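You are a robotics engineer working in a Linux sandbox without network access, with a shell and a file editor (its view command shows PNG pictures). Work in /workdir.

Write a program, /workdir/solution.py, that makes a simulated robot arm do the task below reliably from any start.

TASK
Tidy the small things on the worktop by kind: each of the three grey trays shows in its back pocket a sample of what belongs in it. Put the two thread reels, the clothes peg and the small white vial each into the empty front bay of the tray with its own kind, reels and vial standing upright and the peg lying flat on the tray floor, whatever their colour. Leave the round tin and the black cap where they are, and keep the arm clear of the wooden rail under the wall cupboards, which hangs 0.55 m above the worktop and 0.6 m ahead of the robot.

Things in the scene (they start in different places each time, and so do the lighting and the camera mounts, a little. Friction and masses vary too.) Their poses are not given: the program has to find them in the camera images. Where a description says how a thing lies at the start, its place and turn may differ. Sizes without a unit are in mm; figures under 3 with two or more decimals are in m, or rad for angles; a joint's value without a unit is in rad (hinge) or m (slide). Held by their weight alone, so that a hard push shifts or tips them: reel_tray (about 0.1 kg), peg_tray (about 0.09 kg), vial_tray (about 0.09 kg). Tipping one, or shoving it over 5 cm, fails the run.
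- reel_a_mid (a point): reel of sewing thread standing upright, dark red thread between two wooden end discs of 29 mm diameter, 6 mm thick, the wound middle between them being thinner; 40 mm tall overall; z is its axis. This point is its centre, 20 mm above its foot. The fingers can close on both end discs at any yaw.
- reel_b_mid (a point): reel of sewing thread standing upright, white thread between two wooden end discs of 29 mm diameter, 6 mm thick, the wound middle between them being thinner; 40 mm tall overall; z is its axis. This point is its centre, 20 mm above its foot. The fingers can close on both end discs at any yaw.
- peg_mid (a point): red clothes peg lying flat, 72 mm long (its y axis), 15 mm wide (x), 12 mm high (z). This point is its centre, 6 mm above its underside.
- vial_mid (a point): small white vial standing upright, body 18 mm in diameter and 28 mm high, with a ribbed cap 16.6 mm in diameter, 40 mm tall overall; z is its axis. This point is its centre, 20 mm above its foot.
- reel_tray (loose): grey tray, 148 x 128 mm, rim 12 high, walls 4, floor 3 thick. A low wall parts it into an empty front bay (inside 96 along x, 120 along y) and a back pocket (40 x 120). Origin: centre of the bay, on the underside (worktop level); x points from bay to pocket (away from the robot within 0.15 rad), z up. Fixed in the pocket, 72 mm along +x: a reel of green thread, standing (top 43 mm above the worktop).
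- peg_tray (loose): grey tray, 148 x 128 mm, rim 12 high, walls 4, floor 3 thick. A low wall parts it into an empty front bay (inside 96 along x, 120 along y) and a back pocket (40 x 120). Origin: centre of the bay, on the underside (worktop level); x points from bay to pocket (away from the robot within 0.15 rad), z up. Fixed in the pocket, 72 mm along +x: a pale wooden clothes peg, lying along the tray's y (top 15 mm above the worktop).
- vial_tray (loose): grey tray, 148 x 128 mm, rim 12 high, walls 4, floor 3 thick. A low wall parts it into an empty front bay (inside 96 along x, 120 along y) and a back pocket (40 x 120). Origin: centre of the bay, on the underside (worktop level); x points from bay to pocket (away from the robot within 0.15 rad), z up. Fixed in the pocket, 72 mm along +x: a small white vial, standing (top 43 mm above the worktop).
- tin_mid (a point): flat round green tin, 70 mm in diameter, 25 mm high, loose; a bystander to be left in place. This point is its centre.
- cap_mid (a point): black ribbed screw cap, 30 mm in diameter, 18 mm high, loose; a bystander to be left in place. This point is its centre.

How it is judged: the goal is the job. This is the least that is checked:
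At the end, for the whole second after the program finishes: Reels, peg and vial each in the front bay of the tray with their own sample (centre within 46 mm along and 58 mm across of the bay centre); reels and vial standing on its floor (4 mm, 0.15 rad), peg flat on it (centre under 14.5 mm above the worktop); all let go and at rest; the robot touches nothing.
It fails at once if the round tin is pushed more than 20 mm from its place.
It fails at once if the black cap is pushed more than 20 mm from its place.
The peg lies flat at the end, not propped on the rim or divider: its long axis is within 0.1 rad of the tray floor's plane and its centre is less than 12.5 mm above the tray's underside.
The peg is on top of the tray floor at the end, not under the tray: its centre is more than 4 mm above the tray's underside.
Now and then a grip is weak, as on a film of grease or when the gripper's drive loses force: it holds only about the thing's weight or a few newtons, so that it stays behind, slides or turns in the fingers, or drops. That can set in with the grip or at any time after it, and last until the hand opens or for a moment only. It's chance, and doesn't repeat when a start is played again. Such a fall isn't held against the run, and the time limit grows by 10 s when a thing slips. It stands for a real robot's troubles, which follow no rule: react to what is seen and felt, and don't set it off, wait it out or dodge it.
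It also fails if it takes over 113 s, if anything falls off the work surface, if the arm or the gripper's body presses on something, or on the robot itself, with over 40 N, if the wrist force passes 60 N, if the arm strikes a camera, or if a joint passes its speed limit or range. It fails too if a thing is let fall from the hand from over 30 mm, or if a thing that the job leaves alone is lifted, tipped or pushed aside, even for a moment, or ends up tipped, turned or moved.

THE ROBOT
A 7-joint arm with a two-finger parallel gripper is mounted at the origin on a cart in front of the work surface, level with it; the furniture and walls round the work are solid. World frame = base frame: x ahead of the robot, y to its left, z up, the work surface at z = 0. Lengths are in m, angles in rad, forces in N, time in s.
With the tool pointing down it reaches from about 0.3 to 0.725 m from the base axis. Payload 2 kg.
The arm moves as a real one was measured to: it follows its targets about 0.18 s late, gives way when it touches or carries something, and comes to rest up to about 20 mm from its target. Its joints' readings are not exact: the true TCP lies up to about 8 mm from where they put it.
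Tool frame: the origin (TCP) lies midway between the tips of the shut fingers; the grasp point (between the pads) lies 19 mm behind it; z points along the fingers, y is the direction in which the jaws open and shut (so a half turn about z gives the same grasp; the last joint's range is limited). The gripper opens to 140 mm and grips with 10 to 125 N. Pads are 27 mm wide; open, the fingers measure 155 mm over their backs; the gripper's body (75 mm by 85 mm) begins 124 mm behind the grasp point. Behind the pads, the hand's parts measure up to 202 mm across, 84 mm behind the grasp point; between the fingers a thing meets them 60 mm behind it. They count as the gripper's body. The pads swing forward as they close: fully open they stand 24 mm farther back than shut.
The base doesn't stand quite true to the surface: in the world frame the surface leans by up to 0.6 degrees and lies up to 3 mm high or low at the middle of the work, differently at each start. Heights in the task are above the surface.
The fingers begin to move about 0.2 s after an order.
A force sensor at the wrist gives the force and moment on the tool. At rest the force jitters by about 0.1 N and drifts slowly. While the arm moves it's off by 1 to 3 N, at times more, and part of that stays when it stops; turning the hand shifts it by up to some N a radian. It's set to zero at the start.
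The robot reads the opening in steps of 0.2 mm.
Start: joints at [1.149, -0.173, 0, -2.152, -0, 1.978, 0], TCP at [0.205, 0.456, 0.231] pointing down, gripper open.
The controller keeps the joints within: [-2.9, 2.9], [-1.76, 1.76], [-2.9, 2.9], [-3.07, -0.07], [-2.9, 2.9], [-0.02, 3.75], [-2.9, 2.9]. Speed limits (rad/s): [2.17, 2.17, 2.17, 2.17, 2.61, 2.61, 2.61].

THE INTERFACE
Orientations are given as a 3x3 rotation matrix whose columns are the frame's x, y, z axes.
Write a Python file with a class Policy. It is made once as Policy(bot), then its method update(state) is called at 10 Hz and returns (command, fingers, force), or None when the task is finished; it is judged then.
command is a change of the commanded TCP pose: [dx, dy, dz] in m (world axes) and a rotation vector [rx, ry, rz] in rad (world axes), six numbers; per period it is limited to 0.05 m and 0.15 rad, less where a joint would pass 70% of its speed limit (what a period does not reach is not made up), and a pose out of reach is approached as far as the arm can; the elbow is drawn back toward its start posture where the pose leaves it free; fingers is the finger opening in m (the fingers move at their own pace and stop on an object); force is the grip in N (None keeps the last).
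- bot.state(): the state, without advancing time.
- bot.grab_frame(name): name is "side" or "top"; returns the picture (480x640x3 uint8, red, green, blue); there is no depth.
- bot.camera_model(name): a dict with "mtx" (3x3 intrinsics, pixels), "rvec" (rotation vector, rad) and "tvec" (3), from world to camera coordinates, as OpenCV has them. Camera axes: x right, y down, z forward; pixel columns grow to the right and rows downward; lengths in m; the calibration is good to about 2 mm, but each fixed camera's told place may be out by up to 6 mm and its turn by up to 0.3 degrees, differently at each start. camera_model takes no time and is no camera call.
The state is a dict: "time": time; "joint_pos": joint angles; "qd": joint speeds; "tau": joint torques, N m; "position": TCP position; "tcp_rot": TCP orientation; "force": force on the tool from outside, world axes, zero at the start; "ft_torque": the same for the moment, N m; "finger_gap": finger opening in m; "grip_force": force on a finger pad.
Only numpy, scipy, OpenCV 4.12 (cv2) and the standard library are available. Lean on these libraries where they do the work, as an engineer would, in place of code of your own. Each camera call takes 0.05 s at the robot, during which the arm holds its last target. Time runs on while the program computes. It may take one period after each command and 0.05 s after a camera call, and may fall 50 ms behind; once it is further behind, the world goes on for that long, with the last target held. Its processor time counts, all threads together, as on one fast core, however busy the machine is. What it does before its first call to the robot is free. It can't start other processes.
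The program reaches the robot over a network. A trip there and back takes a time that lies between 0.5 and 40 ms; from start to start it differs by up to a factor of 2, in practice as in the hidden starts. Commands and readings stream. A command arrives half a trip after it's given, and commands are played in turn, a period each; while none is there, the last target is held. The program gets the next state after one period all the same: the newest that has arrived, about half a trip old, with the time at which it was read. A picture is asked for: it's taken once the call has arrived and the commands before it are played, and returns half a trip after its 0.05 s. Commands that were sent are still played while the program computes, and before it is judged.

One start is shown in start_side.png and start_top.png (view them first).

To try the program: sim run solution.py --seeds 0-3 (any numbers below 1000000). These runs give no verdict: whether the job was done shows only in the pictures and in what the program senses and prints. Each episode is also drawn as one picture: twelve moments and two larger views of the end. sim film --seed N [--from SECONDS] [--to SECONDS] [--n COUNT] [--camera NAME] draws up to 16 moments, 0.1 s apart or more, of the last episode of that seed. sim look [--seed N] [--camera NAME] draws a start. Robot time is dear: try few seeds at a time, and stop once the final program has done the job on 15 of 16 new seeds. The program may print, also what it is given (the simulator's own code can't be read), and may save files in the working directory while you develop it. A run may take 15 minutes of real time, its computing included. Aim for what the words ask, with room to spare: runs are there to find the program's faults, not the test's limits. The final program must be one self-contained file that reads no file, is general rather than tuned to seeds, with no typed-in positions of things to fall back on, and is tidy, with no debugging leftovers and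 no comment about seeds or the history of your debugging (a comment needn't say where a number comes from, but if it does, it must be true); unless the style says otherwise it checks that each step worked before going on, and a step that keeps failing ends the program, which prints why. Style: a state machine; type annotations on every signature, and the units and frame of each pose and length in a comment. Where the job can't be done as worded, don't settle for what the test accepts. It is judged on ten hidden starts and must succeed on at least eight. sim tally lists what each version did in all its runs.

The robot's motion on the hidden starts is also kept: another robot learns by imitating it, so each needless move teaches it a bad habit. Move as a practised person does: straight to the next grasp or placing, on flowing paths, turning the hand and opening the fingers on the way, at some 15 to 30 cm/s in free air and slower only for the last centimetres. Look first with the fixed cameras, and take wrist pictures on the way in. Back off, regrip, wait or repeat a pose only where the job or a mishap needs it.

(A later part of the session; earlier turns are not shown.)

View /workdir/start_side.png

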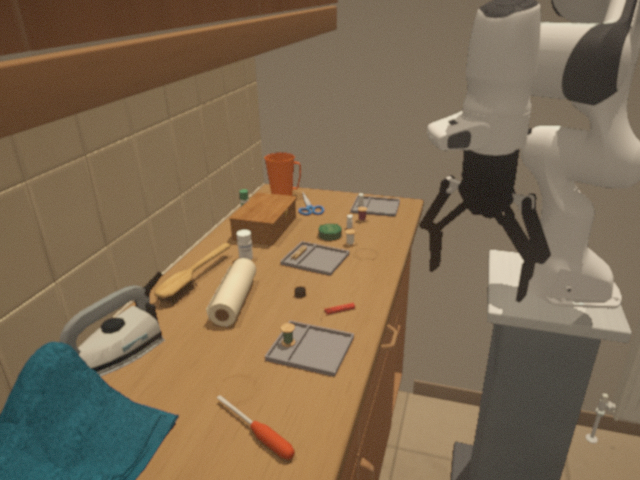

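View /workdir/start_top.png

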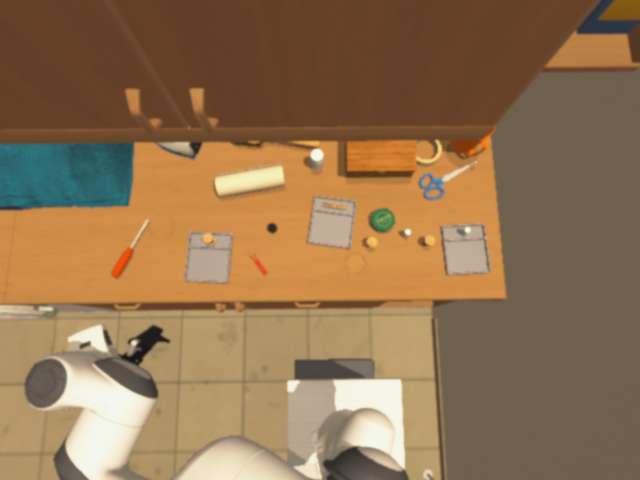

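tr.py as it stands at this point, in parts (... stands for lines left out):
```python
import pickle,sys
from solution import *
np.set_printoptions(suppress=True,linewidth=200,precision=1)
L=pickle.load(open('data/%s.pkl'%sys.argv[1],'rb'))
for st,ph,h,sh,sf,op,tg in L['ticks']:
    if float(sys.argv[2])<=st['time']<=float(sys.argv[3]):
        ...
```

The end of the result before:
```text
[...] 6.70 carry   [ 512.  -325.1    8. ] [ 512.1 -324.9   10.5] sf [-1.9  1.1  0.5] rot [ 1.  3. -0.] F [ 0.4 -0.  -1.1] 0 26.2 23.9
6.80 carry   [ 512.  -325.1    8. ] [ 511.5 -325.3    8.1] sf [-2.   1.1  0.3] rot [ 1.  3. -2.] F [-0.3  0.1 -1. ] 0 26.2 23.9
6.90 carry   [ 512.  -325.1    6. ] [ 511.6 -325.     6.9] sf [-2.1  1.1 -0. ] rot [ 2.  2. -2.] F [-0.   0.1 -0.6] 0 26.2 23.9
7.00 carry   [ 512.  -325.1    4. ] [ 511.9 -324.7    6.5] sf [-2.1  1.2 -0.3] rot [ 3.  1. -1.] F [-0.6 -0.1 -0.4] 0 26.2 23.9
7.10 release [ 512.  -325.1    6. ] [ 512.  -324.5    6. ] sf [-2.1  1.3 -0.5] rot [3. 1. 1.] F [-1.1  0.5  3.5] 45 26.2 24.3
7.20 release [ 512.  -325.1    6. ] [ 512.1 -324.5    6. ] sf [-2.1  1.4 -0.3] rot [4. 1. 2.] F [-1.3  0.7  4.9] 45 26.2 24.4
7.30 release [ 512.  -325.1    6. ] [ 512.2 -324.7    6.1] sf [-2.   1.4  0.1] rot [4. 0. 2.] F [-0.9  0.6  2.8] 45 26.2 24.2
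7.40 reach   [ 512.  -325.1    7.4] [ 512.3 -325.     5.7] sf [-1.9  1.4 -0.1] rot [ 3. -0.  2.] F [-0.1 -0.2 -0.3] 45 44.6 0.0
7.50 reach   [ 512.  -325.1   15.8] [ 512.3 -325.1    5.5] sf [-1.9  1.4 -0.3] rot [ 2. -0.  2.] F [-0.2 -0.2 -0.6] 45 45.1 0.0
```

```bash
cd /workdir; python3 - <<'E'
from ed import *
sub('b_see.py','0.040, 0.040, 0.003)','0.040, 0.040, 0.004)');sub('b_see.py','0.012, 0.003)','0.012, 0.004)')
sub('b_see.py','''(flange, tcp, 0.045),
''','''(flange, tcp, 0.045),
                 (flange, flange, 0.115),
''')
sub('b_see.py','''class Failure(''','''def support(place: Array, trays: Iterable[Pose]) -> float:
    """Height (m) of what a thing at `place` (m, map frame) rests on."""
    inside = ((TRAY_LOW < tray.local(place)) & (tray.local(place) < TRAY_HIGH) for tray in trays)
    return TRAY_FLOOR if any(test[:2].all() for test in inside) else 0.0


class Failure(''')
sub('b_see.py','''        self.wood = (''','''        self.white = colour[..., 2].copy()
        self.wood = (''')
span('b_see.py','    def things(','    def clutter(','''    def things(self, trays: dict[Kind, Pose], expected: list[Thing]) -> list[Thing]:
        """The things to sort that can be seen (map frame). Where one is `expected`, it may be in shadow."""
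        free = self.visible & (np.linalg.norm(CELLS, axis=2) < REACH)
        for kind, tray in trays.items():
            free |= self.visible & self.cover(tray.apply(box(TRAY_LOW, TRAY_HIGH)))
            free &= ~self.cover(sample(tray, kind).surface(), 0.002)
        found = self._red_things(free) + self._white_things(free, trays.values())
        for thing in found:
            free &= ~self.cover(thing.surface(), 0.004)
        warm = self.light - 1.5 * np.clip(self.blue - 0.25, 0.0, None)
        wooden = (self.blue < 0.4) & (self.green > -0.15) & ((self.light > 0.05) | self._near(expected, REEL))
        found += self._standing(REEL, warm, free & wooden)
        if not expected:  # at the first look any reel may be in shadow
            found += self._standing(REEL, warm, free & self.wood & (self.light <= 0.05))
        if not any(thing.kind is VIAL for thing in found):
            pale = (self.blue > 0.5) & (self.green < 0.45) & (self.white > 0.0)
            found += self._standing(VIAL, self.white, free & pale & (self._near(expected, VIAL) | (not expected)))
        kept: list[Thing] = []
        for thing in found:
            if (sum(other.kind is thing.kind for other in kept) < thing.kind.count
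                    and all(np.linalg.norm((other.centre - thing.centre)[:2]) > 0.012 for other in kept)):
                height = thing.centre[2] + support(thing.centre, trays.values())
                kept.append(thing._replace(centre=self.camera.at_height(thing.centre, height)))
        return kept

    def _near(self, things: list[Thing], kind: Kind) -> Array:
        """Mask of the cells behind those `things` that are of a `kind`."""
        return np.any([self.cover(thing.surface()) for thing in things if thing.kind is kind], axis=0)

    def _standing(self, kind: Kind, feature: Array, allowed: Array) -> list[Thing]:
        """Upright things, best first, whose round top shows in `feature` at an `allowed` cell."""
        found = []
        for cell in self._spots(spot_contrast(feature, kind.width / 2) * allowed, 0.07)[:kind.count]:
            top = self.camera.at_height(CELLS[cell], kind.height)
            top += self._fit(np.maximum(feature, feature[cell] - 0.3), top + circle(kind.width / 2, 0.0), 3)[0]
            found.append(Thing(kind, top - kind.height / 2 * UP, UP))
        return found

    def _red_things(self, free: Array) -> list[Thing]:
        """The peg, and the red reel if it is on its side, among the `free` cells."""
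        found = []
        red = free & (self.green < -0.25)
        wine = self.blue - self.green > 0.55
        for patch in blobs(red & wine)[:1]:
            length, width, axis = extent(patch)
            if length > 0.02 and width > 0.013:
                found.append(Thing(REEL, self.camera.at_height(patch.mean(0), REEL.width / 2), axis))
        for patch in blobs(red & ~wine)[:1]:
            length, _, axis = extent(patch)
            if length > 0.03:
                along = (patch - patch.mean(0)) @ axis
                middle = patch.mean(0) + axis * (along.max() + along.min()) / 2
                found.append(Thing(PEG, self.camera.at_height(middle, PEG.height / 2), axis))
        return found

    def _white_things(self, free: Array, trays: Iterable[Pose]) -> list[Thing]:
        """The vial, and the white reel if it is on its side, where they are lit among the `free` cells."""
        ground = np.full(free.shape, 0.3, np.float32)
        for tray in trays:
            cells = self.cover(tray.apply(box(TRAY_LOW, TRAY_HIGH)), 0.004)
            ground[cells] = np.percentile(self.white[cells], 85)
        excess = np.where(free & (self.blue > 0.5) & (self.green < 0.5), self.white - ground, 0.0)
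        found = []
        for cell in self._spots(cv2.blur(excess, (3, 3)) * (self.light > 0.15), 0.06):
            patches = blobs(excess > 0.5 * np.maximum(self.white[cell] - ground, 0.06))
            patch = min(patches, key=lambda places: np.linalg.norm(places - CELLS[cell], axis=1).min())
            length, width, axis = extent(patch)
            middle = patch.mean(0)
            if DEBUG: print('    white', CELLS[cell], 'len %.0f wid %.0f exc %.2f' % (length * 1e3, width * 1e3, excess[cell]))
            if not 0.008 < width < 0.028 or length > 0.05:
                continue
            if length < 0.023:
                found.append(Thing(VIAL, self.camera.at_height(middle, VIAL.height) - VIAL.height / 2 * UP, UP))
            elif length < 0.034:
                found.append(Thing(REEL, self.camera.at_height(middle, REEL.width / 2), axis))
            else:  # the cap is a bluer white than the body
                tints = [(self.blue - self.green)[self.cover(middle + end * axis + circle(0.003, 0.0))].mean()
                         for end in (0.014, -0.014)]
                found.append(Thing(VIAL, self.camera.at_height(middle, VIAL.width / 2),
                                   axis if tints[0] > tints[1] else -axis))
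        return found

''')
span('b_see.py','def tray_surface','def support','''def sample(tray: Pose, kind: Kind) -> Thing:
    """The sample in the pocket of a tray (map frame)."""
    return Thing(kind, tray.apply([POCKET_X, 0.0, TRAY_FLOOR + kind.height / 2]),
                 tray.rot[:, 1] if kind is PEG else UP)


def tray_surface(tray: Pose, kind: Kind) -> Array:
    """Points (m, map frame) on a tray's walls and on its sample."""
    (x0, y0, _), (x1, y1, z) = TRAY_LOW, TRAY_HIGH
    walls = [np.linspace((x, y0, z), (x, y1, z), 17) for x in (x0, -BAY_HALF[0], BAY_HALF[0], x1)]
    walls += [np.linspace((x0, y, z), (x1, y, z), 19) for y in (y0, -BAY_HALF[1], BAY_HALF[1], y1)]
    return np.vstack([tray.apply(np.vstack(walls)), sample(tray, kind).surface()])


''')
sub('b_see.py','[len(sample) for sample in samples]','[len(wood) for wood in samples]')
sub('b_see.py','CELL = 0.002 ','DEBUG = False\nCELL = 0.002 ')
E
cat > src/d_plan.py <<'E'


# ---------------------------------------------------------------------------- choosing grasps and placings

SPEED = 0.30  # m/s in free air
TURN_RATE = 1.25  # rad/s
ROOM = 0.010  # m of clearance beyond which more is of no use
STAND_LEAN = np.pi / 4  # rad: a toppled thing is gripped leaning this way and set down leaning the other
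CORNER = PAD_HALF_WIDTH * np.sin(STAND_LEAN)  # m by which a pad's corner then is below and beside the TCP
OVER_RIM = 0.016  # m above the worktop: fingertips at this height clear a tray's walls


class Grasp(NamedTuple):
    """A way to grip a thing: the pose (map frame), the width gripped and the opening before (m)."""
    hand: Hand
    width: float
    cost: float = 0.0
    opening: float = 0.0
    room: float = 0.0  # m of clearance round the open fingers


class Job(NamedTuple):
    """One pick and place, map frame."""
    thing: Thing
    grasp: Grasp
    place: Hand
    release: float  # m, the opening that lets go
    result: Thing
    cost: float


def cheapest(options: Iterable[Any]) -> Any:
    """The grasp or job of least cost; None if there is none."""
    return min(options, key=lambda option: option.cost, default=None)


def clearance(hand: Hand, gap: float, obstacles: Array) -> float:
    """Least distance (m, negative inside) from `obstacles` (m, map frame) to the hand at opening `gap` (m)."""
    points = hand.pose().local(obstacles)
    points[:, 1] = np.abs(points[:, 1])
    parts = np.array([  # m, tool frame: low and high corners of the pads' sweep, fingers, linkage and body
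        [(-PAD_HALF_WIDTH, -1.0, -0.066), (PAD_HALF_WIDTH, gap / 2 + PAD_THICKNESS, 0.0)],
        [(-PAD_HALF_WIDTH, -1.0, -0.066), (PAD_HALF_WIDTH, gap / 2 + 0.011, -0.030)],
        [(-0.02, -1.0, -0.2), (0.02, gap / 2 + 0.04, -0.066)],
        [(-0.045, -1.0, -0.3), (0.045, 0.07, -0.14)]])
    beyond = np.maximum(parts[:, :1] - points, points - parts[:, 1:])
    distance = np.linalg.norm(np.maximum(beyond, 0.0), axis=2) + np.minimum(beyond.max(2), 0.0)
    return float(distance.min(initial=1.0))


def crowding(room: float) -> float:
    """Cost of having only `room` (m) of clearance. One unit of cost is worth about a second."""
    return 6.0 * max(0.0, 1.0 - room / ROOM) ** 2


def turning(start: Hand, end: Hand) -> float:
    """Cost of turning the hand between two poses (map frame); what is done on the way is cheap."""
    angle = abs(end.yaw - start.yaw)
    delay = angle / TURN_RATE - np.linalg.norm(end.pos - start.pos) / SPEED
    return 0.15 * angle + max(0.0, delay) + 0.1 * end.twist() ** 2


def comfortable(hand: Hand) -> bool:
    """Whether a pose (map frame) keeps the joints well in range and a leaning wrist off the back wall's clutter."""
    if hand.lean == 0.0:
        return abs(hand.twist()) < 2.1
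    wrist = hand.wrist()
    return abs(hand.twist()) < 1.75 and 0.42 < np.hypot(*wrist[:2]) < 0.75 and wrist[0] < 0.66


def half_turns(hand: Hand) -> list[Hand]:
    """The comfortable poses (map frame) that give the same grasp as `hand`."""
    options = (Hand(hand.pos, hand.yaw + k * np.pi, hand.lean * (-1) ** k) for k in range(-2, 3))
    return [option for option in options if comfortable(option)]


def plain_grasps(thing: Thing) -> list[Grasp]:
    """Grasps from straight above, with the cost of being unusual."""
    kind = thing.kind
    if kind is not PEG and not thing.toppled():
        low = Hand(thing.centre + (kind.tip_height - kind.height / 2) * UP, 0.0)
        return [Grasp(hand._replace(yaw=yaw), kind.width, cost) for yaw in np.arange(12) * np.pi / 12
                for hand, cost in ((low, 0.0), (low.at_height(OVER_RIM + 0.004), 3.0))]
    tips = thing.centre + (PEG.tip_height - min(kind.width, kind.height) / 2) * UP
    yaw, side = bearing(thing.axis), np.cross(UP, thing.axis)
    grasps = [Grasp(Hand(tips + share * kind.length * thing.axis, yaw), kind.width, 6 * abs(share))
              for share in (0.0, -0.15, 0.15, -0.3, 0.3)]
    grasps += [Grasp(Hand(tips + aside * side, yaw + np.pi / 2), kind.length, 3.0 + 100 * abs(aside))
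               for aside in (0.0, -0.005, 0.005, -0.009, 0.009)]
    return grasps + [Grasp(grasps[0].hand.at_height(OVER_RIM), kind.width, 6.0)]


def righting_grasps(thing: Thing) -> list[Grasp]:
    """Leaning grasps near the top end of a toppled thing; either end of a reel will do."""
    ends, along = ((thing.axis, -thing.axis), 0.013) if thing.kind is REEL else ((thing.axis,), 0.005)
    level = thing.centre + (0.003 + CORNER - thing.kind.width / 2) * UP
    return [Grasp(Hand(level + (along - CORNER) * top, bearing(top), STAND_LEAN), thing.kind.width) for top in ends]


class Scene:
    """What is where on the worktop (map frame), and what to do about it next."""

    def __init__(self, view: PlanView) -> None:
        self.trays = view.trays()
        self.things = view.things(self.trays, [])
        self.fixed = np.vstack([view.clutter(self.trays, self.things)]
                               + [tray_surface(tray, kind) for kind, tray in self.trays.items()])

    def missing(self) -> list[str]:
        """Names of the kinds of which too few things are known."""
        return [kind.name for kind in KINDS if sum(thing.kind is kind for thing in self.things) < kind.count]

    def unsorted(self) -> list[Thing]:
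        """The things that do not yet rest as they should within the walls of their bay."""
        return [thing for thing in self.things if thing.toppled()
                or (np.abs(self.trays[thing.kind].local(thing.surface())[:, :2]) > BAY_HALF).any()]

    def next_job(self, start: Hand) -> Job:
        """The first job of the shortest round from `start` (map frame) through the unsorted things."""
        def length(order: tuple[Thing, ...]) -> float:
            stops = [start.pos] + [stop for thing in order for stop in (thing.centre, self.trays[thing.kind].pos)]
            return np.linalg.norm(np.diff(stops, axis=0), axis=1).sum()

        tried = set()
        for thing, *later in sorted(itertools.permutations(self.unsorted()), key=length):
            if id(thing) in tried:
                continue
            tried.add(id(thing))
            grasp = self._righting(thing, thing, start) if thing.toppled() else None
            grasp = grasp or self._best_grasp(plain_grasps(thing), thing, start)
            if grasp and grasp.room > 0.0:
                upcoming = half_turns(plain_grasps(later[0])[0].hand) if later and later[0].kind is PEG else []
                job = cheapest(self._placings(thing, grasp, upcoming))
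                if job:
                    return job
        raise Failure("there is no room for the fingers round what is left to sort")

    def _obstacles(self, taken: Thing, place: Array, radius: float) -> Array:
        """Points (m) of all but the thing being `taken`, within `radius` (m) of a `place` (m)."""
        points = np.vstack([self.fixed] + [thing.surface() for thing in self.things if thing is not taken])
        return points[np.linalg.norm((points - place)[:, :2], axis=1) < radius]

    def _best_grasp(self, options: list[Grasp], taken: Thing, start: Hand) -> Grasp | None:
        """The best of `options` when coming from `start` (map frame), its opening chosen to suit."""
        obstacles = self._obstacles(taken, options[0].hand.pos, 0.16 if options[0].hand.lean else 0.08)
        rated = []
        for option in options:
            sized = []
            for play in (0.014, 0.010, 0.007, 0.004):  # m on each side of the thing
                room = clearance(option.hand, option.width + 2 * play, obstacles)
                cost = option.cost + crowding(room) + crowding(play) - 20 * play
                sized.append(option._replace(cost=cost, opening=option.width + 2 * play, room=room))
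                if room > ROOM:
                    break
            best = cheapest(sized)
            rated += [best._replace(hand=hand, cost=best.cost + turning(start, hand)) for hand in half_turns(best.hand)]
        return cheapest(rated)

    def _righting(self, lying: Thing, taken: Thing, start: Hand) -> Grasp | None:
        """A grasp that can stand up the thing `taken` when it lies like `lying`, if there is room for one."""
        grasp = self._best_grasp(righting_grasps(lying), taken, start)
        return grasp if grasp and grasp.room > 0.002 else None

    def _placings(self, thing: Thing, grasp: Grasp, upcoming: list[Hand]) -> Iterable[Job]:
        """Ways to set a gripped thing down in its bay, the next grasp being one of `upcoming` (map frame).

        A toppled thing that had to be gripped from above is laid down so that it can be stood up next.
        """
        kind, tray, held = thing.kind, self.trays[thing.kind], grasp.hand.pose()
        release = grasp.width + 0.016
        obstacles = self._obstacles(thing, tray.pos, 0.2 if grasp.hand.lean else 0.1)
        sides = (0.0,) if kind.count == 1 else (-0.026, 0.026)
        back = -0.008 if kind is VIAL or np.linalg.norm(tray.pos) > 0.68 else 0.0  # m, tray frame
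        for side, step in itertools.product(sides, range(-12, 13)):
            spot = tray.apply([back, side, TRAY_FLOOR])
            hand = Hand(spot, bearing(tray.rot[:, 0]) + step * np.pi / 12, -grasp.hand.lean)
            swing = hand.pose().rot @ held.rot.T
            result = Thing(kind, spot, UP if hand.lean else swing @ thing.axis)
            result = result._replace(centre=spot + (kind.width if result.toppled() else kind.height) / 2 * UP)
            hand = hand._replace(pos=result.centre + swing @ (held.pos - thing.centre))
            if not comfortable(hand):
                continue
            cost = (crowding(clearance(hand, release, obstacles))
                    + crowding(cdist(result.surface(), obstacles).min() - 0.008)
                    + 40 * max(0.0, np.linalg.norm(spot) - 0.72)
                    + turning(grasp.hand, hand) + min((turning(hand, after) for after in upcoming), default=0.0))
            if result.toppled():
                righting = self._righting(result, thing, hand)
                cost += righting.cost if righting else 20.0
            yield Job(thing, grasp, hand, release, result, cost)
E
sed -i '/^SPEED = 0.30  # m\/s$/d;/^TURN_RATE/d' src/e_arm.py
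sed -i 's/import deque/import Counter, deque/;s/Callable, Generator/Generator/' src/a_geom.py
cat > src/f_pol.py <<'E'


# ---------------------------------------------------------------------------- the state machine

class Phase(Enum):
    """The states of the program."""
    SURVEY = auto()  # find the trays and the things
    REACH = auto()  # bring the open fingers round the next thing
    GRIP = auto()  # close them and feel the thing
    REGRIP = auto()  # the grip failed on the spot: let go and take hold anew
    CARRY = auto()  # take the thing to its bay and lower it until it touches
    RELEASE = auto()  # open the fingers
    REVIEW = auto()  # draw back and see where everything is, at the end or after a mishap
    DONE = auto()


Step = Generator[Command, None, Phase]  # yields a command per period, returns the next state

MAX_TRIES = 5  # of one step with one kind of thing
WEAK_GRIP = 0.2 * GRIP  # N
TOUCH = 2.5  # N of extra upward force that means contact, when creeping
BUMP = 7.0  # N, the same at speed


class Policy:
    """Looks, takes one thing after another to its bay, and looks again to make sure."""

    def __init__(self, bot: Any) -> None:
        self.bot = bot
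        self.top = Camera(bot.camera_model("top"))
        self.calibration = Calibration(self.top, Camera(bot.camera_model("side")))
        self.arm = Arm(bot.state(), self.calibration)
        self.scene: Scene
        self.job: Job
        self.lifts: deque[float] = deque(maxlen=11)  # N, the latest upward forces on the tool
        self.mishaps: Counter[str] = Counter()
        self.commands = self._run()

    def update(self, state: dict[str, Any]) -> Command | None:
        """The command for this period; None once the program has ended."""
        self.arm.sense(state)
        self.lifts.append(state["force"][2])
        return next(self.commands, None)

    def _run(self) -> Generator[Command, None, None]:
        """Go from state to state until the job is done or cannot be."""
        steps = {Phase.SURVEY: self._survey, Phase.REACH: self._reach, Phase.GRIP: self._grip,
                 Phase.REGRIP: self._regrip, Phase.CARRY: self._carry, Phase.RELEASE: self._release,
                 Phase.REVIEW: self._review}
        phase = Phase.SURVEY
        try:
            while phase is not Phase.DONE:
                phase = yield from steps[phase]()
            print("Done: every thing was seen in its bay.")
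        except Failure as failure:
            print(f"Stopped in {phase.name}: {failure}.")

    # ---- helpers

    def _mishap(self, what: str, remedy: Phase) -> Phase:
        """Note what went wrong and go on to the `remedy`, unless it keeps going wrong."""
        self.mishaps[what] += 1
        if self.mishaps[what] >= MAX_TRIES:
            raise Failure(f"{what}, {MAX_TRIES} times")
        print(f"{self.arm.state['time']:.1f} s: {what}.")
        return remedy

    def _picture(self, camera: str) -> tuple[Array, Array]:
        """A picture, and the joint angles (rad) at the start of the 0.05 s that it took."""
        picture = self.bot.grab_frame(camera)
        self.arm.state = state = self.bot.state()
        return picture, state["joint_pos"] - 0.05 * state["qd"]

    def _touching(self, goal: Hand) -> bool:
        """Whether the hand, on its way down to `goal` (map frame), has met something."""
        way = self.arm.position() - goal.pos
        if np.linalg.norm(way[:2]) > 0.015 or self.arm.motion[2] > 0.0:
            return False
        return self.lifts[-1] - np.median(self.lifts) > (TOUCH if way[2] < 0.006 else BUMP)

    def _open(self, opening: float) -> Generator[Command, None, None]:
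        """Open the fingers to `opening` (m) and wait until they have let go."""
        self.arm.opening = opening
        for _ in range(20):
            yield self.arm.hold()
            if self.arm.gap() > opening - 0.008:
                return
        raise Failure("the fingers do not open")

    # ---- states

    def _survey(self) -> Step:
        top, joints = self._picture("top")
        self.scene = Scene(PlanView(top, self.top, joints))
        if not self.scene.unsorted():
            yield self.arm.hold()
            return self._mishap("nothing to sort is in view", Phase.SURVEY)
        side, _ = self._picture("side")
        self.calibration.see_trays(side, self.scene.trays.values())
        self.calibration.see_wrist(top, joints)
        self.calibration.see_fingers(side, joints, self.arm.gap())
        return Phase.REACH

    def _reach(self) -> Step:
        arm = self.arm
        self.job = self.scene.next_job(arm.hand)
        name, grasp = self.job.thing.kind.name, self.job.grasp
        path = arc(arm.hand, grasp.hand)
        for left, hand in zip(itertools.count(len(path) - 1, -1), path + [grasp.hand] * 12):
            if arm.position()[2] > 0.05:
                arm.opening = grasp.opening
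            if left == 10:  # about to go down
                self.calibration.see_wrist(*self._picture("top"))
            if left == 8:
                self.calibration.see_fingers(*self._picture("side"), arm.gap())
            yield arm.command(hand)
            error = arm.position() - grasp.hand.pos
            if self._touching(grasp.hand):
                arm.stop(0.002)
                if error[2] > 0.007:
                    return self._mishap(f"the fingers met something above the {name}", Phase.REVIEW)
                return Phase.GRIP
            if left <= 0 and np.linalg.norm(error[:2]) < 0.003 and error[2] < 0.004:
                return Phase.GRIP
        return self._mishap(f"the hand did not arrive at the {name}", Phase.REVIEW)

    def _grip(self) -> Step:
        arm, grasp, name = self.arm, self.job.grasp, self.job.thing.kind.name
        arm.opening = 0.0
        for _ in range(15):
            before = arm.gap()
            yield arm.hold()
            if arm.gap() < grasp.opening - 0.003 and before - arm.gap() < 0.001:
                break
        if not 0.5 * grasp.width < arm.gap() < grasp.width + 0.004:
            yield from self._open(grasp.opening)
            return self._mishap(f"the fingers did not close on the {name}", Phase.REVIEW)
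        if arm.state["grip_force"] < WEAK_GRIP:
            return self._mishap(f"the grip on the {name} is weak", Phase.REGRIP)
        return Phase.CARRY

    def _regrip(self) -> Step:
        arm, goal = self.arm, self.job.grasp.hand
        for hand in glide(arm.hand, goal):
            yield arm.command(hand)
            if self._touching(goal):
                arm.stop(0.001)
                break
        if arm.gap() < 0.5 * self.job.grasp.width:
            return self._mishap(f"the {self.job.thing.kind.name} slipped out", Phase.REVIEW)
        yield from self._open(min(self.job.release, self.job.grasp.opening))
        for hand in glide(arm.hand, goal):
            yield arm.command(hand)
        return Phase.GRIP

    def _carry(self) -> Step:
        arm, job, name = self.arm, self.job, self.job.thing.kind.name
        floor = job.place.pos[2]
        creep = [job.place.at_height(floor - depth) for depth in np.arange(0.0, 0.014, 0.0015)]
        for hand in arc(arm.hand, job.place.at_height(floor + 0.001))[:-1] + creep:
            yield arm.command(hand)
            if arm.gap() < 0.5 * job.grasp.width:
                return self._mishap(f"the {name} slipped out", Phase.REVIEW)
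            lifting_off = arm.motion[2] > 0.0 and hand.pos[2] < 0.045
            if lifting_off and arm.state["grip_force"] < WEAK_GRIP:
                arm.stop(0.004)
                return self._mishap(f"the grip on the {name} is weak", Phase.REGRIP)
            if self._touching(job.place):
                arm.stop(0.0005)
                return Phase.RELEASE
        arm.stop(0.0)
        return self._mishap(f"the {name} was not felt to touch down", Phase.RELEASE)

    def _release(self) -> Step:
        job = self.job
        yield from self._open(job.release)
        self.scene.things = [job.result if thing is job.thing else thing for thing in self.scene.things]
        if abs(self.arm.position()[2] - job.place.pos[2]) > 0.007:
            return self._mishap(f"the {job.thing.kind.name} came to rest at an unexpected height", Phase.REVIEW)
        if job.result.toppled():
            return self._mishap(f"the {job.thing.kind.name} had to be moved before it can be stood up", Phase.REVIEW)
        return Phase.REACH if self.scene.unsorted() else Phase.REVIEW

    def _review(self) -> Step:
        arm, scene = self.arm, self.scene
        expected = scene.things
        for lookout in lookouts(arm.hand):
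            for hand in arc(arm.hand, lookout, arm.motion[:3] / PERIOD):
                yield arm.command(hand)
            seen: list[Thing] = []
            for _ in range(8):  # a toppled thing may still be rolling
                yield arm.hold()
                picture, joints = self._picture("top")
                scene.things = PlanView(picture, self.top, joints).things(scene.trays, expected)
                if all(any(np.linalg.norm(thing.centre - old.centre) < 0.001 for old in seen)
                       for thing in scene.things if thing.toppled()):
                    break
                seen = scene.things
            if not scene.missing():
                break
        if scene.unsorted():
            names = " and ".join(thing.kind.name for thing in scene.unsorted())
            return self._mishap(f"still to be sorted: {names}", Phase.REACH)
        if scene.missing():
            raise Failure(f"not to be seen within reach: {' and '.join(scene.missing())}")
        return Phase.DONE
E
python3 - <<'E'
from ed import *
sub('e_arm.py','''def arc(start: Hand, goal: Hand) -> list[Hand]:
    """One pose (map frame) per period: up, across and down, each blending into the next."""''','''def glide(start: Hand, goal: Hand) -> list[Hand]:
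    """One pose (map frame) per period along a short straight way; none if there is no way to go."""
    way = goal.pos - start.pos
    count = int(3.0 * np.sqrt(np.linalg.norm(way)) / PERIOD)
    return [goal._replace(pos=start.pos + way * progress(step * PERIOD, count * PERIOD)) for step in range(1, count + 1)]


def arc(start: Hand, goal: Hand, velocity: Array | float = 0.0) -> list[Hand]:
    """One pose (map frame) per period: up, across and down, each blending into the next.
    A `velocity` (m/s) that the hand has at the start fades out on the way."""''')
sub('e_arm.py','''        poses.append(Hand(start.pos + share * across + height * UP, start.yaw + share * yaw, start.lean + share * lean))
    return poses[:-1] + [goal]
''','''        place = start.pos + share * across + height * UP + velocity * time * np.exp(-time / 0.2) * (1 - UP)
        poses.append(Hand(place, start.yaw + share * yaw, start.lean + share * lean))
    return poses[:-1] + [goal]


def lookouts(hand: Hand) -> list[Hand]:
    """Poses (map frame) in front of the worktop that leave it in the top camera's view, the
    first near `hand`, the others with the arm's shadow elsewhere."""
    side = np.copysign(1.0, hand.pos[1])
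    poses = []
    for y in (side * max(abs(hand.pos[1]), 0.21), -side * 0.45, side * 0.55):
        place = np.array([0.26, y, TRAVEL_HEIGHT + 0.015])
        poses.append(Hand(place, float(np.clip(hand.yaw, bearing(place) - 1.9, bearing(place) + 1.9))))
    return poses
''')
sub('e_arm.py','''    def hold(self)''','''    def stop(self, lift: float) -> None:
        """Ask from now on for the height at which the arm is, plus `lift` (m)."""
        self.hand, self.motion = self.hand.at_height(self.position()[2] + lift), np.zeros(6)

    def hold(self)''')
sub('e_arm.py','''        poses.append(Hand(place, start.yaw + share''','''        place[:2] *= max(1.0, INNER_REACH / np.hypot(*place[:2]))
        poses.append(Hand(place, start.yaw + share''')
sub('e_arm.py','RAMP = 0.5','INNER_REACH = 0.33  # m from the base axis that paths keep outside\nRAMP = 0.5')
E
cat src/*.py > solution.py
cat > det.py <<'E'
import pickle,sys,time,glob
import solution as S
from solution import *
np.set_printoptions(suppress=True,linewidth=200,precision=3)
S.DEBUG='-v' in sys.argv
o=[]
for n in [a for a in sys.argv[1:] if a!='-v']:
    L=pickle.load(open('data/%s.pkl'%n,'rb'));top=Camera(L['top_m'])
    if 'pics' not in L:
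        sc=Scene(PlanView(L['top'][0],top,L['st']['joint_pos']));h=Hand(L['st']['position'],1.149);r=[];bad=sc.missing(),[t.toppled() for t in sc.things]
        while sc.unsorted():
            t=time.process_time();j=sc.next_job(h);t=time.process_time()-t;h=j.place;sc.things=[j.result if x is j.thing else x for x in sc.things]
            r.append('%s o%.0f r%.0f z%.0f y%.1f>%.1f c%.1f t%.0f'%(j.thing.kind.name,j.grasp.opening*1e3,min(99,j.grasp.room*1e3),j.grasp.hand.pos[2]*1e3,j.grasp.hand.yaw,h.yaw,j.cost,t*1e3))
        print(n,bad if bad[0] or any(bad[1]) else '',' | '.join(r));continue
    sc=Scene(PlanView(L['pics'][0][1],top,L['pics'][0][2]['joint_pos']));t=time.time()
    v=PlanView(L['pics'][-2][1],top,L['pics'][-2][2]['joint_pos']);T=v.things(sc.trays,sc.things);print(n,[(x.kind.name,bool(x.toppled())) for x in T],'%.2f'%(time.time()-t))
    im=cv2.remap(L['pics'][-2][1],top.project(CELLS).astype('f4'),None,2);im[~v.visible]//=2;im=cv2.resize(im,None,fx=1.5,fy=1.5)
    px=lambda p:((top.at_height(p,0)-CELLS[0,0])[...,1::-1]/CELL*1.5+.25).round().astype('i4')
    for x in T:
        cv2.polylines(im,[cv2.convexHull(px(x.surface()))],True,{'reel':(0,0,255),'peg':(0,0,0),'vial':(0,200,0)}[x.kind.name])
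        if x.toppled():cv2.line(im,px(x.centre+x.axis*.02),px(x.centre+x.axis*.04),(0,0,0))
    o.append(im[290::-1,::-1])
if o:
    o+=[o[0]*0]*(len(o)%2);cv2.imwrite('o.png',np.vstack([np.hstack(o[i:i+2]) for i in range(0,len(o),2)])[...,::-1])
E
python3 det.py -v $(seq -f s%g 0 31); python3 det.py -v d7 d8 d9 d10 r0 r1 r2 r3 r4 r5 r6 r9 r10
```

View /workdir/o.png

```text
    white [ 0.46  -0.238  0.   ] len 17 wid 15 exc 0.75
s0  reel o57 r99 z4 y1.0>-1.5 c0.6 t33 | peg o43 r13 z4 y-1.1>-0.7 c0.1 t18 | reel o57 r52 z4 y-0.8>-1.5 c0.2 t33 | vial o46 r31 z6 y-1.3>0.1 c0.3 t21
    white [ 0.51  -0.262  0.   ] len 16 wid 15 exc 0.81
s1  reel o57 r51 z4 y1.0>1.4 c0.2 t32 | reel o57 r44 z4 y1.0>-1.2 c1.9 t35 | peg o43 r99 z4 y-1.3>-1.1 c0.0 t17 | vial o46 r27 z6 y-1.0>-0.3 c0.2 t21
    white [ 0.51  -0.134  0.   ] len 18 wid 15 exc 0.72
s2  reel o57 r28 z4 y0.5>1.2 c0.2 t42 | peg o43 r47 z4 y0.9>0.6 c0.1 t17 | vial o38 r11 z6 y0.8>0.2 c0.1 t29 | reel o57 r27 z4 y0.0>1.2 c0.2 t39
    white [ 0.504 -0.158  0.   ] len 17 wid 16 exc 0.73
s3  reel o57 r99 z4 y1.0>1.3 c0.8 t38 | peg o43 r23 z4 y0.2>-0.9 c0.2 t18 | reel o49 r11 z4 y-0.8>-1.3 c0.2 t45 | vial o46 r36 z6 y-1.0>0.0 c0.2 t22
    white [ 0.5   -0.018  0.   ] len 17 wid 16 exc 0.68
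s4  peg o43 r99 z4 y-0.0>0.7 c0.1 t21 | vial o46 r22 z6 y0.5>0.0 c0.1 t26 | reel o57 r41 z4 y0.0>1.2 c0.2 t35 | reel o49 r11 z4 y0.8>1.2 c0.1 t40
    white [ 0.458 -0.104  0.   ] len 17 wid 16 exc 0.71
s5  reel o57 r35 z4 y0.3>1.2 c0.7 t22 | reel o57 r9 z4 y1.6>1.2 c0.4 t33 | vial o46 r16 z6 y0.8>0.4 c0.1 t17 | peg o43 r99 z4 y0.4>0.6 c0.0 t12
    white [0.536 0.034 0.   ] len 16 wid 15 exc 0.73
s6  vial o46 r43 z6 y0.8>0.6 c0.0 t24 | reel o57 r10 z4 y0.5>-1.3 c0.3 t37 | reel o57 r13 z4 y-1.3>-1.3 c0.8 t36 | peg o43 r99 z4 y-0.1>0.7 c0.1 t20
    white [0.43 0.26 0.  ] len 17 wid 16 exc 0.78
s7  vial o46 r13 z6 y0.5>0.5 c0.0 t22 | reel o57 r99 z4 y0.3>-1.4 c0.6 t32 | peg o43 r57 z4 y-1.5>-0.7 c0.2 t16 | reel o57 r99 z4 y-0.5>-1.4 c0.2 t31
    white [ 0.51  -0.058  0.   ] len 17 wid 16 exc 0.72
s8  peg o43 r38 z4 y1.1>0.8 c0.2 t11 | vial o46 r26 z6 y0.5>0.5 c0.0 t15 | reel o57 r12 z4 y0.8>1.4 c0.1 t22 | reel o57 r99 z4 y1.3>1.4 c0.1 t24
    white [0.512 0.26  0.   ] len 16 wid 15 exc 0.85
s9  reel o57 r40 z4 y0.5>1.4 c0.5 t31 | reel o57 r33 z4 y0.5>1.4 c0.8 t31 | peg o43 r99 z4 y1.0>0.9 c0.1 t16 | vial o46 r99 z6 y0.8>0.7 c0.0 t17
    white [ 0.542 -0.212  0.   ] len 17 wid 15 exc 0.73
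s10  reel o57 r11 z4 y0.8>1.2 c0.6 t41 | peg o43 r38 z4 y-0.0>-0.7 c0.2 t20 | reel o57 r33 z4 y-0.5>-1.4 c0.2 t39 | vial o46 r99 z6 y-1.0>-0.1 c0.2 t18
    white [ 0.41  -0.154  0.   ] len 16 wid 16 exc 0.77
s11  vial o46 r28 z6 y0.5>0.5 c0.0 t26 | reel o57 r42 z4 y0.5>1.2 c1.0 t39 | peg o43 r30 z4 y-0.5>-0.9 c0.1 t18 | reel o57 r99 z4 y-0.8>1.2 c0.3 t38
    white [ 0.41 -0.15  0.  ] len 17 wid 17 exc 0.74
s12  reel o57 r37 z4 y1.0>1.2 c0.3 t39 | reel o57 r26 z4 y0.5>-1.4 c1.2 t42 | peg o43 r99 z4 y-0.7>-0.9 c0.1 t21 | vial o46 r99 z6 y-0.8>0.0 c0.2 t27
    white [ 0.57  -0.156  0.   ] len 17 wid 16 exc 0.73
s13  peg o43 r99 z4 y2.2>1.4 c0.2 t20 | reel o57 r99 z4 y0.8>1.2 c0.4 t37 | reel o57 r27 z4 y0.8>1.2 c0.4 t40 | vial o46 r99 z6 y0.5>0.6 c0.0 t26
    white [0.536 0.276 0.   ] len 18 wid 15 exc 0.73
s14  peg o43 r99 z4 y1.0>0.8 c0.2 t19 | reel o57 r26 z4 y0.5>1.4 c0.3 t41 | reel o57 r15 z4 y1.6>1.4 c0.2 t48 | vial o46 r23 z6 y1.3>1.2 c0.0 t27
    white [ 0.504 -0.1    0.   ] len 16 wid 14 exc 0.72
s15  peg o43 r30 z4 y1.3>0.7 c0.2 t17 | vial o46 r12 z6 y0.5>0.6 c0.0 t29 | reel o57 r61 z4 y0.5>1.2 c0.1 t42 | reel o57 r17 z4 y1.0>1.2 c0.0 t40
    white [ 0.478 -0.124  0.   ] len 17 wid 17 exc 0.77
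s16  reel o57 r13 z4 y0.8>1.2 c0.6 t39 | peg o43 r37 z4 y1.2>0.9 c0.1 t20 | reel o57 r99 z4 y0.8>1.2 c0.4 t40 | vial o46 r99 z6 y0.5>0.6 c0.0 t26
    white [ 0.512 -0.194  0.   ] len 16 wid 15 exc 0.81
s17  reel o57 r15 z4 y0.5>1.5 c0.7 t55 | peg o43 r50 z4 y2.1>0.8 c0.4 t21 | vial o46 r99 z6 y0.5>0.6 c0.0 t25 | reel o57 r99 z4 y0.5>1.5 c0.4 t36
    white [0.452 0.194 0.   ] len 17 wid 14 exc 0.80
s18  reel o57 r99 z4 y0.5>1.2 c0.1 t39 | vial o46 r22 z6 y1.0>0.1 c0.8 t28 | peg o43 r99 z4 y-0.7>-0.8 c0.0 t21 | reel o57 r31 z4 y-0.8>1.2 c0.3 t41
    white [ 0.528 -0.138  0.   ] len 16 wid 14 exc 0.75
s19  peg o43 r99 z4 y1.9>0.8 c0.4 t21 | reel o57 r27 z4 y0.3>1.2 c0.3 t37 | reel o57 r21 z4 y0.5>1.2 c0.2 t38 | vial o46 r99 z6 y0.8>0.8 c0.0 t23
    white [ 0.44  -0.124  0.   ] len 16 wid 14 exc 0.76
s20  vial o46 r45 z6 y0.5>0.2 c0.1 t28 | peg o43 r38 z4 y0.2>-0.6 c0.4 t20 | reel o57 r99 z4 y-0.5>1.3 c0.3 t38 | reel o57 r30 z4 y1.0>1.3 c0.1 t42
    white [ 0.426 -0.184  0.   ] len 16 wid 16 exc 0.71
s21  reel o57 r99 z4 y1.0>1.2 c0.3 t39 | reel o57 r9 z4 y0.8>1.2 c0.4 t40 | vial o46 r22 z6 y0.5>0.1 c0.1 t28 | peg o43 r99 z4 y-0.2>0.7 c0.1 t15
    white [ 0.458 -0.046  0.   ] len 18 wid 16 exc 0.67
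s22  reel o57 r15 z4 y1.0>1.3 c0.4 t41 | vial o46 r25 z6 y0.8>0.6 c0.1 t26 | reel o57 r18 z4 y0.5>1.3 c0.8 t43 | peg o43 r99 z4 y0.5>0.9 c0.1 t19
    white [0.592 0.218 0.   ] len 17 wid 15 exc 0.82
    white [0.544 0.05  0.   ] len 8 wid 5 exc 0.09
s23  reel o57 r47 z4 y0.5>1.5 c0.2 t40 | vial o46 r27 z6 y1.0>0.5 c0.3 t28 | peg o43 r34 z4 y0.4>0.7 c0.1 t20 | reel o57 r58 z4 y0.5>1.5 c0.5 t41
    white [ 0.616 -0.164  0.   ] len 15 wid 15 exc 0.70
s24  peg o43 r33 z4 y-0.8>-0.9 c0.1 t22 | vial o46 r25 z6 y-0.8>-0.8 c0.0 t28 | reel o57 r18 z4 y-0.8>1.3 c0.3 t37 | reel o57 r27 z4 y1.3>1.3 c0.0 t37
    white [0.462 0.186 0.   ] len 14 wid 13 exc 0.67
s25  reel o57 r33 z4 y0.3>1.3 c0.5 t39 | reel o57 r9 z4 y0.8>-1.3 c1.8 t43 | peg o43 r99 z4 y-1.2>-0.7 c0.1 t20 | vial o46 r99 z6 y-0.3>-0.1 c0.1 t24
    white [ 0.39 -0.17  0.  ] len 16 wid 15 exc 0.70
s26  peg o43 r30 z4 y0.8>0.7 c0.2 t22 | reel o57 r39 z4 y0.5>1.4 c0.2 t40 | reel o57 r13 z4 y0.5>1.4 c0.3 t41 | vial o46 r20 z6 y0.3>0.5 c0.0 t20
    white [ 0.436 -0.184  0.   ] len 16 wid 14 exc 0.80
s27  vial o46 r43 z6 y0.3>0.2 c0.1 t25 | reel o57 r48 z4 y0.0>1.5 c0.4 t42 | peg o43 r45 z4 y1.0>1.0 c0.1 t24 | reel o57 r28 z4 y0.5>1.5 c0.2 t33
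    white [0.4   0.306 0.   ] len 16 wid 16 exc 0.74
s28  vial o46 r14 z6 y0.8>0.9 c0.0 t28 | reel o57 r24 z4 y0.8>1.2 c1.1 t29 | peg o43 r14 z4 y-0.9>-0.9 c0.0 t12 | reel o57 r20 z4 y-0.8>-1.5 c0.4 t23
    white [ 0.564 -0.098  0.   ] len 17 wid 16 exc 0.77
s29  reel o57 r99 z4 y1.0>1.2 c0.3 t43 | peg o43 r41 z4 y1.2>0.8 c0.1 t23 | vial o46 r30 z6 y0.5>0.0 c0.1 t29 | reel o57 r20 z4 y0.0>1.2 c0.2 t41
    white [ 0.45  -0.294  0.   ] len 16 wid 14 exc 0.74
s30  reel o57 r36 z4 y1.0>1.3 c0.4 t39 | reel o57 r23 z4 y0.8>1.3 c0.4 t36 | vial o46 r14 z6 y1.0>0.3 c0.2 t25 | peg o43 r99 z4 y0.1>0.7 c0.1 t20
    white [ 0.638 -0.256  0.   ] len 16 wid 14 exc 0.82
s31  reel o57 r36 z4 y1.0>-1.3 c0.7 t44 | peg o43 r37 z4 y-0.4>-0.9 c0.2 t16 | reel o57 r39 z4 y-0.8>-1.3 c0.1 t39 | vial o46 r19 z6 y-1.0>-0.1 c0.2 t27
    white [0.43 0.26 0.  ] len 17 wid 16 exc 0.78
    white [ 0.506 -0.372  0.   ] len 28 wid 16 exc 0.41
    white [0.528 0.266 0.   ] len 39 wid 11 exc 0.38
d7 [('reel', True), ('peg', False), ('reel', True), ('vial', True)] 0.09
    white [ 0.51  -0.058  0.   ] len 17 wid 16 exc 0.72
    white [ 0.54  -0.042  0.   ] len 40 wid 15 exc 0.77
    white [0.412 0.444 0.   ] len 30 wid 15 exc 0.66
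d8 [('reel', True), ('peg', False), ('vial', True), ('reel', True)] 0.06
    white [0.512 0.26  0.   ] len 16 wid 15 exc 0.85
    white [0.56  0.308 0.   ] len 40 wid 15 exc 0.73
    white [ 0.548 -0.34   0.   ] len 25 wid 13 exc 0.27
d9 [('reel', True), ('peg', False), ('vial', True), ('reel', True)] 0.05
    white [ 0.542 -0.212  0.   ] len 17 wid 15 exc 0.73
    white [ 0.462 -0.142  0.   ] len 41 wid 15 exc 0.70
    white [ 0.656 -0.026  0.   ] len 30 wid 19 exc 0.64
d10 [('reel', True), ('peg', False), ('vial', True), ('reel', True)] 0.07
    white [ 0.46  -0.238  0.   ] len 17 wid 15 exc 0.75
    white [0.492 0.5   0.   ] len 15 wid 14 exc 0.41
r0 [('peg', False), ('vial', False), ('reel', False), ('reel', False)] 0.07
    white [ 0.51  -0.262  0.   ] len 16 wid 15 exc 0.81
    white [0.44  0.296 0.   ] len 15 wid 13 exc 0.45
r1 [('peg', False), ('vial', False), ('reel', False), ('reel', False)] 0.08
    white [ 0.51  -0.134  0.   ] len 18 wid 15 exc 0.72
    white [ 0.494 -0.32   0.   ] len 17 wid 15 exc 0.48
r2 [('peg', False), ('vial', False), ('reel', False), ('reel', False)] 0.08
    white [ 0.504 -0.158  0.   ] len 17 wid 16 exc 0.73
    white [0.47  0.456 0.   ] len 15 wid 13 exc 0.26
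r3 [('peg', False), ('vial', False), ('reel', False), ('reel', False)] 0.07
    white [ 0.5   -0.018  0.   ] len 17 wid 16 exc 0.68
    white [ 0.502 -0.02   0.   ] len 17 wid 16 exc 0.66
r4 [('peg', False), ('vial', False), ('reel', False), ('reel', False)] 0.07
    white [ 0.458 -0.104  0.   ] len 17 wid 16 exc 0.71
    white [ 0.518 -0.002  0.   ] len 15 wid 14 exc 0.32
r5 [('peg', False), ('vial', False), ('reel', False), ('reel', False)] 0.08
    white [0.536 0.034 0.   ] len 16 wid 15 exc 0.73
    white [0.452 0.166 0.   ] len 14 wid 13 exc 0.28
r6 [('peg', False), ('vial', False), ('reel', False), ('reel', False)] 0.08
    white [0.512 0.26  0.   ] len 16 wid 15 exc 0.85
    white [0.534 0.422 0.   ] len 14 wid 13 exc 0.32
r9 [('peg', False), ('vial', False), ('reel', False), ('reel', False)] 0.08
    white [ 0.542 -0.212  0.   ] len 17 wid 15 exc 0.73
    white [0.464 0.304 0.   ] len 15 wid 14 exc 0.39
r10 [('peg', False), ('vial', False), ('reel', False), ('reel', False)] 0.08
```

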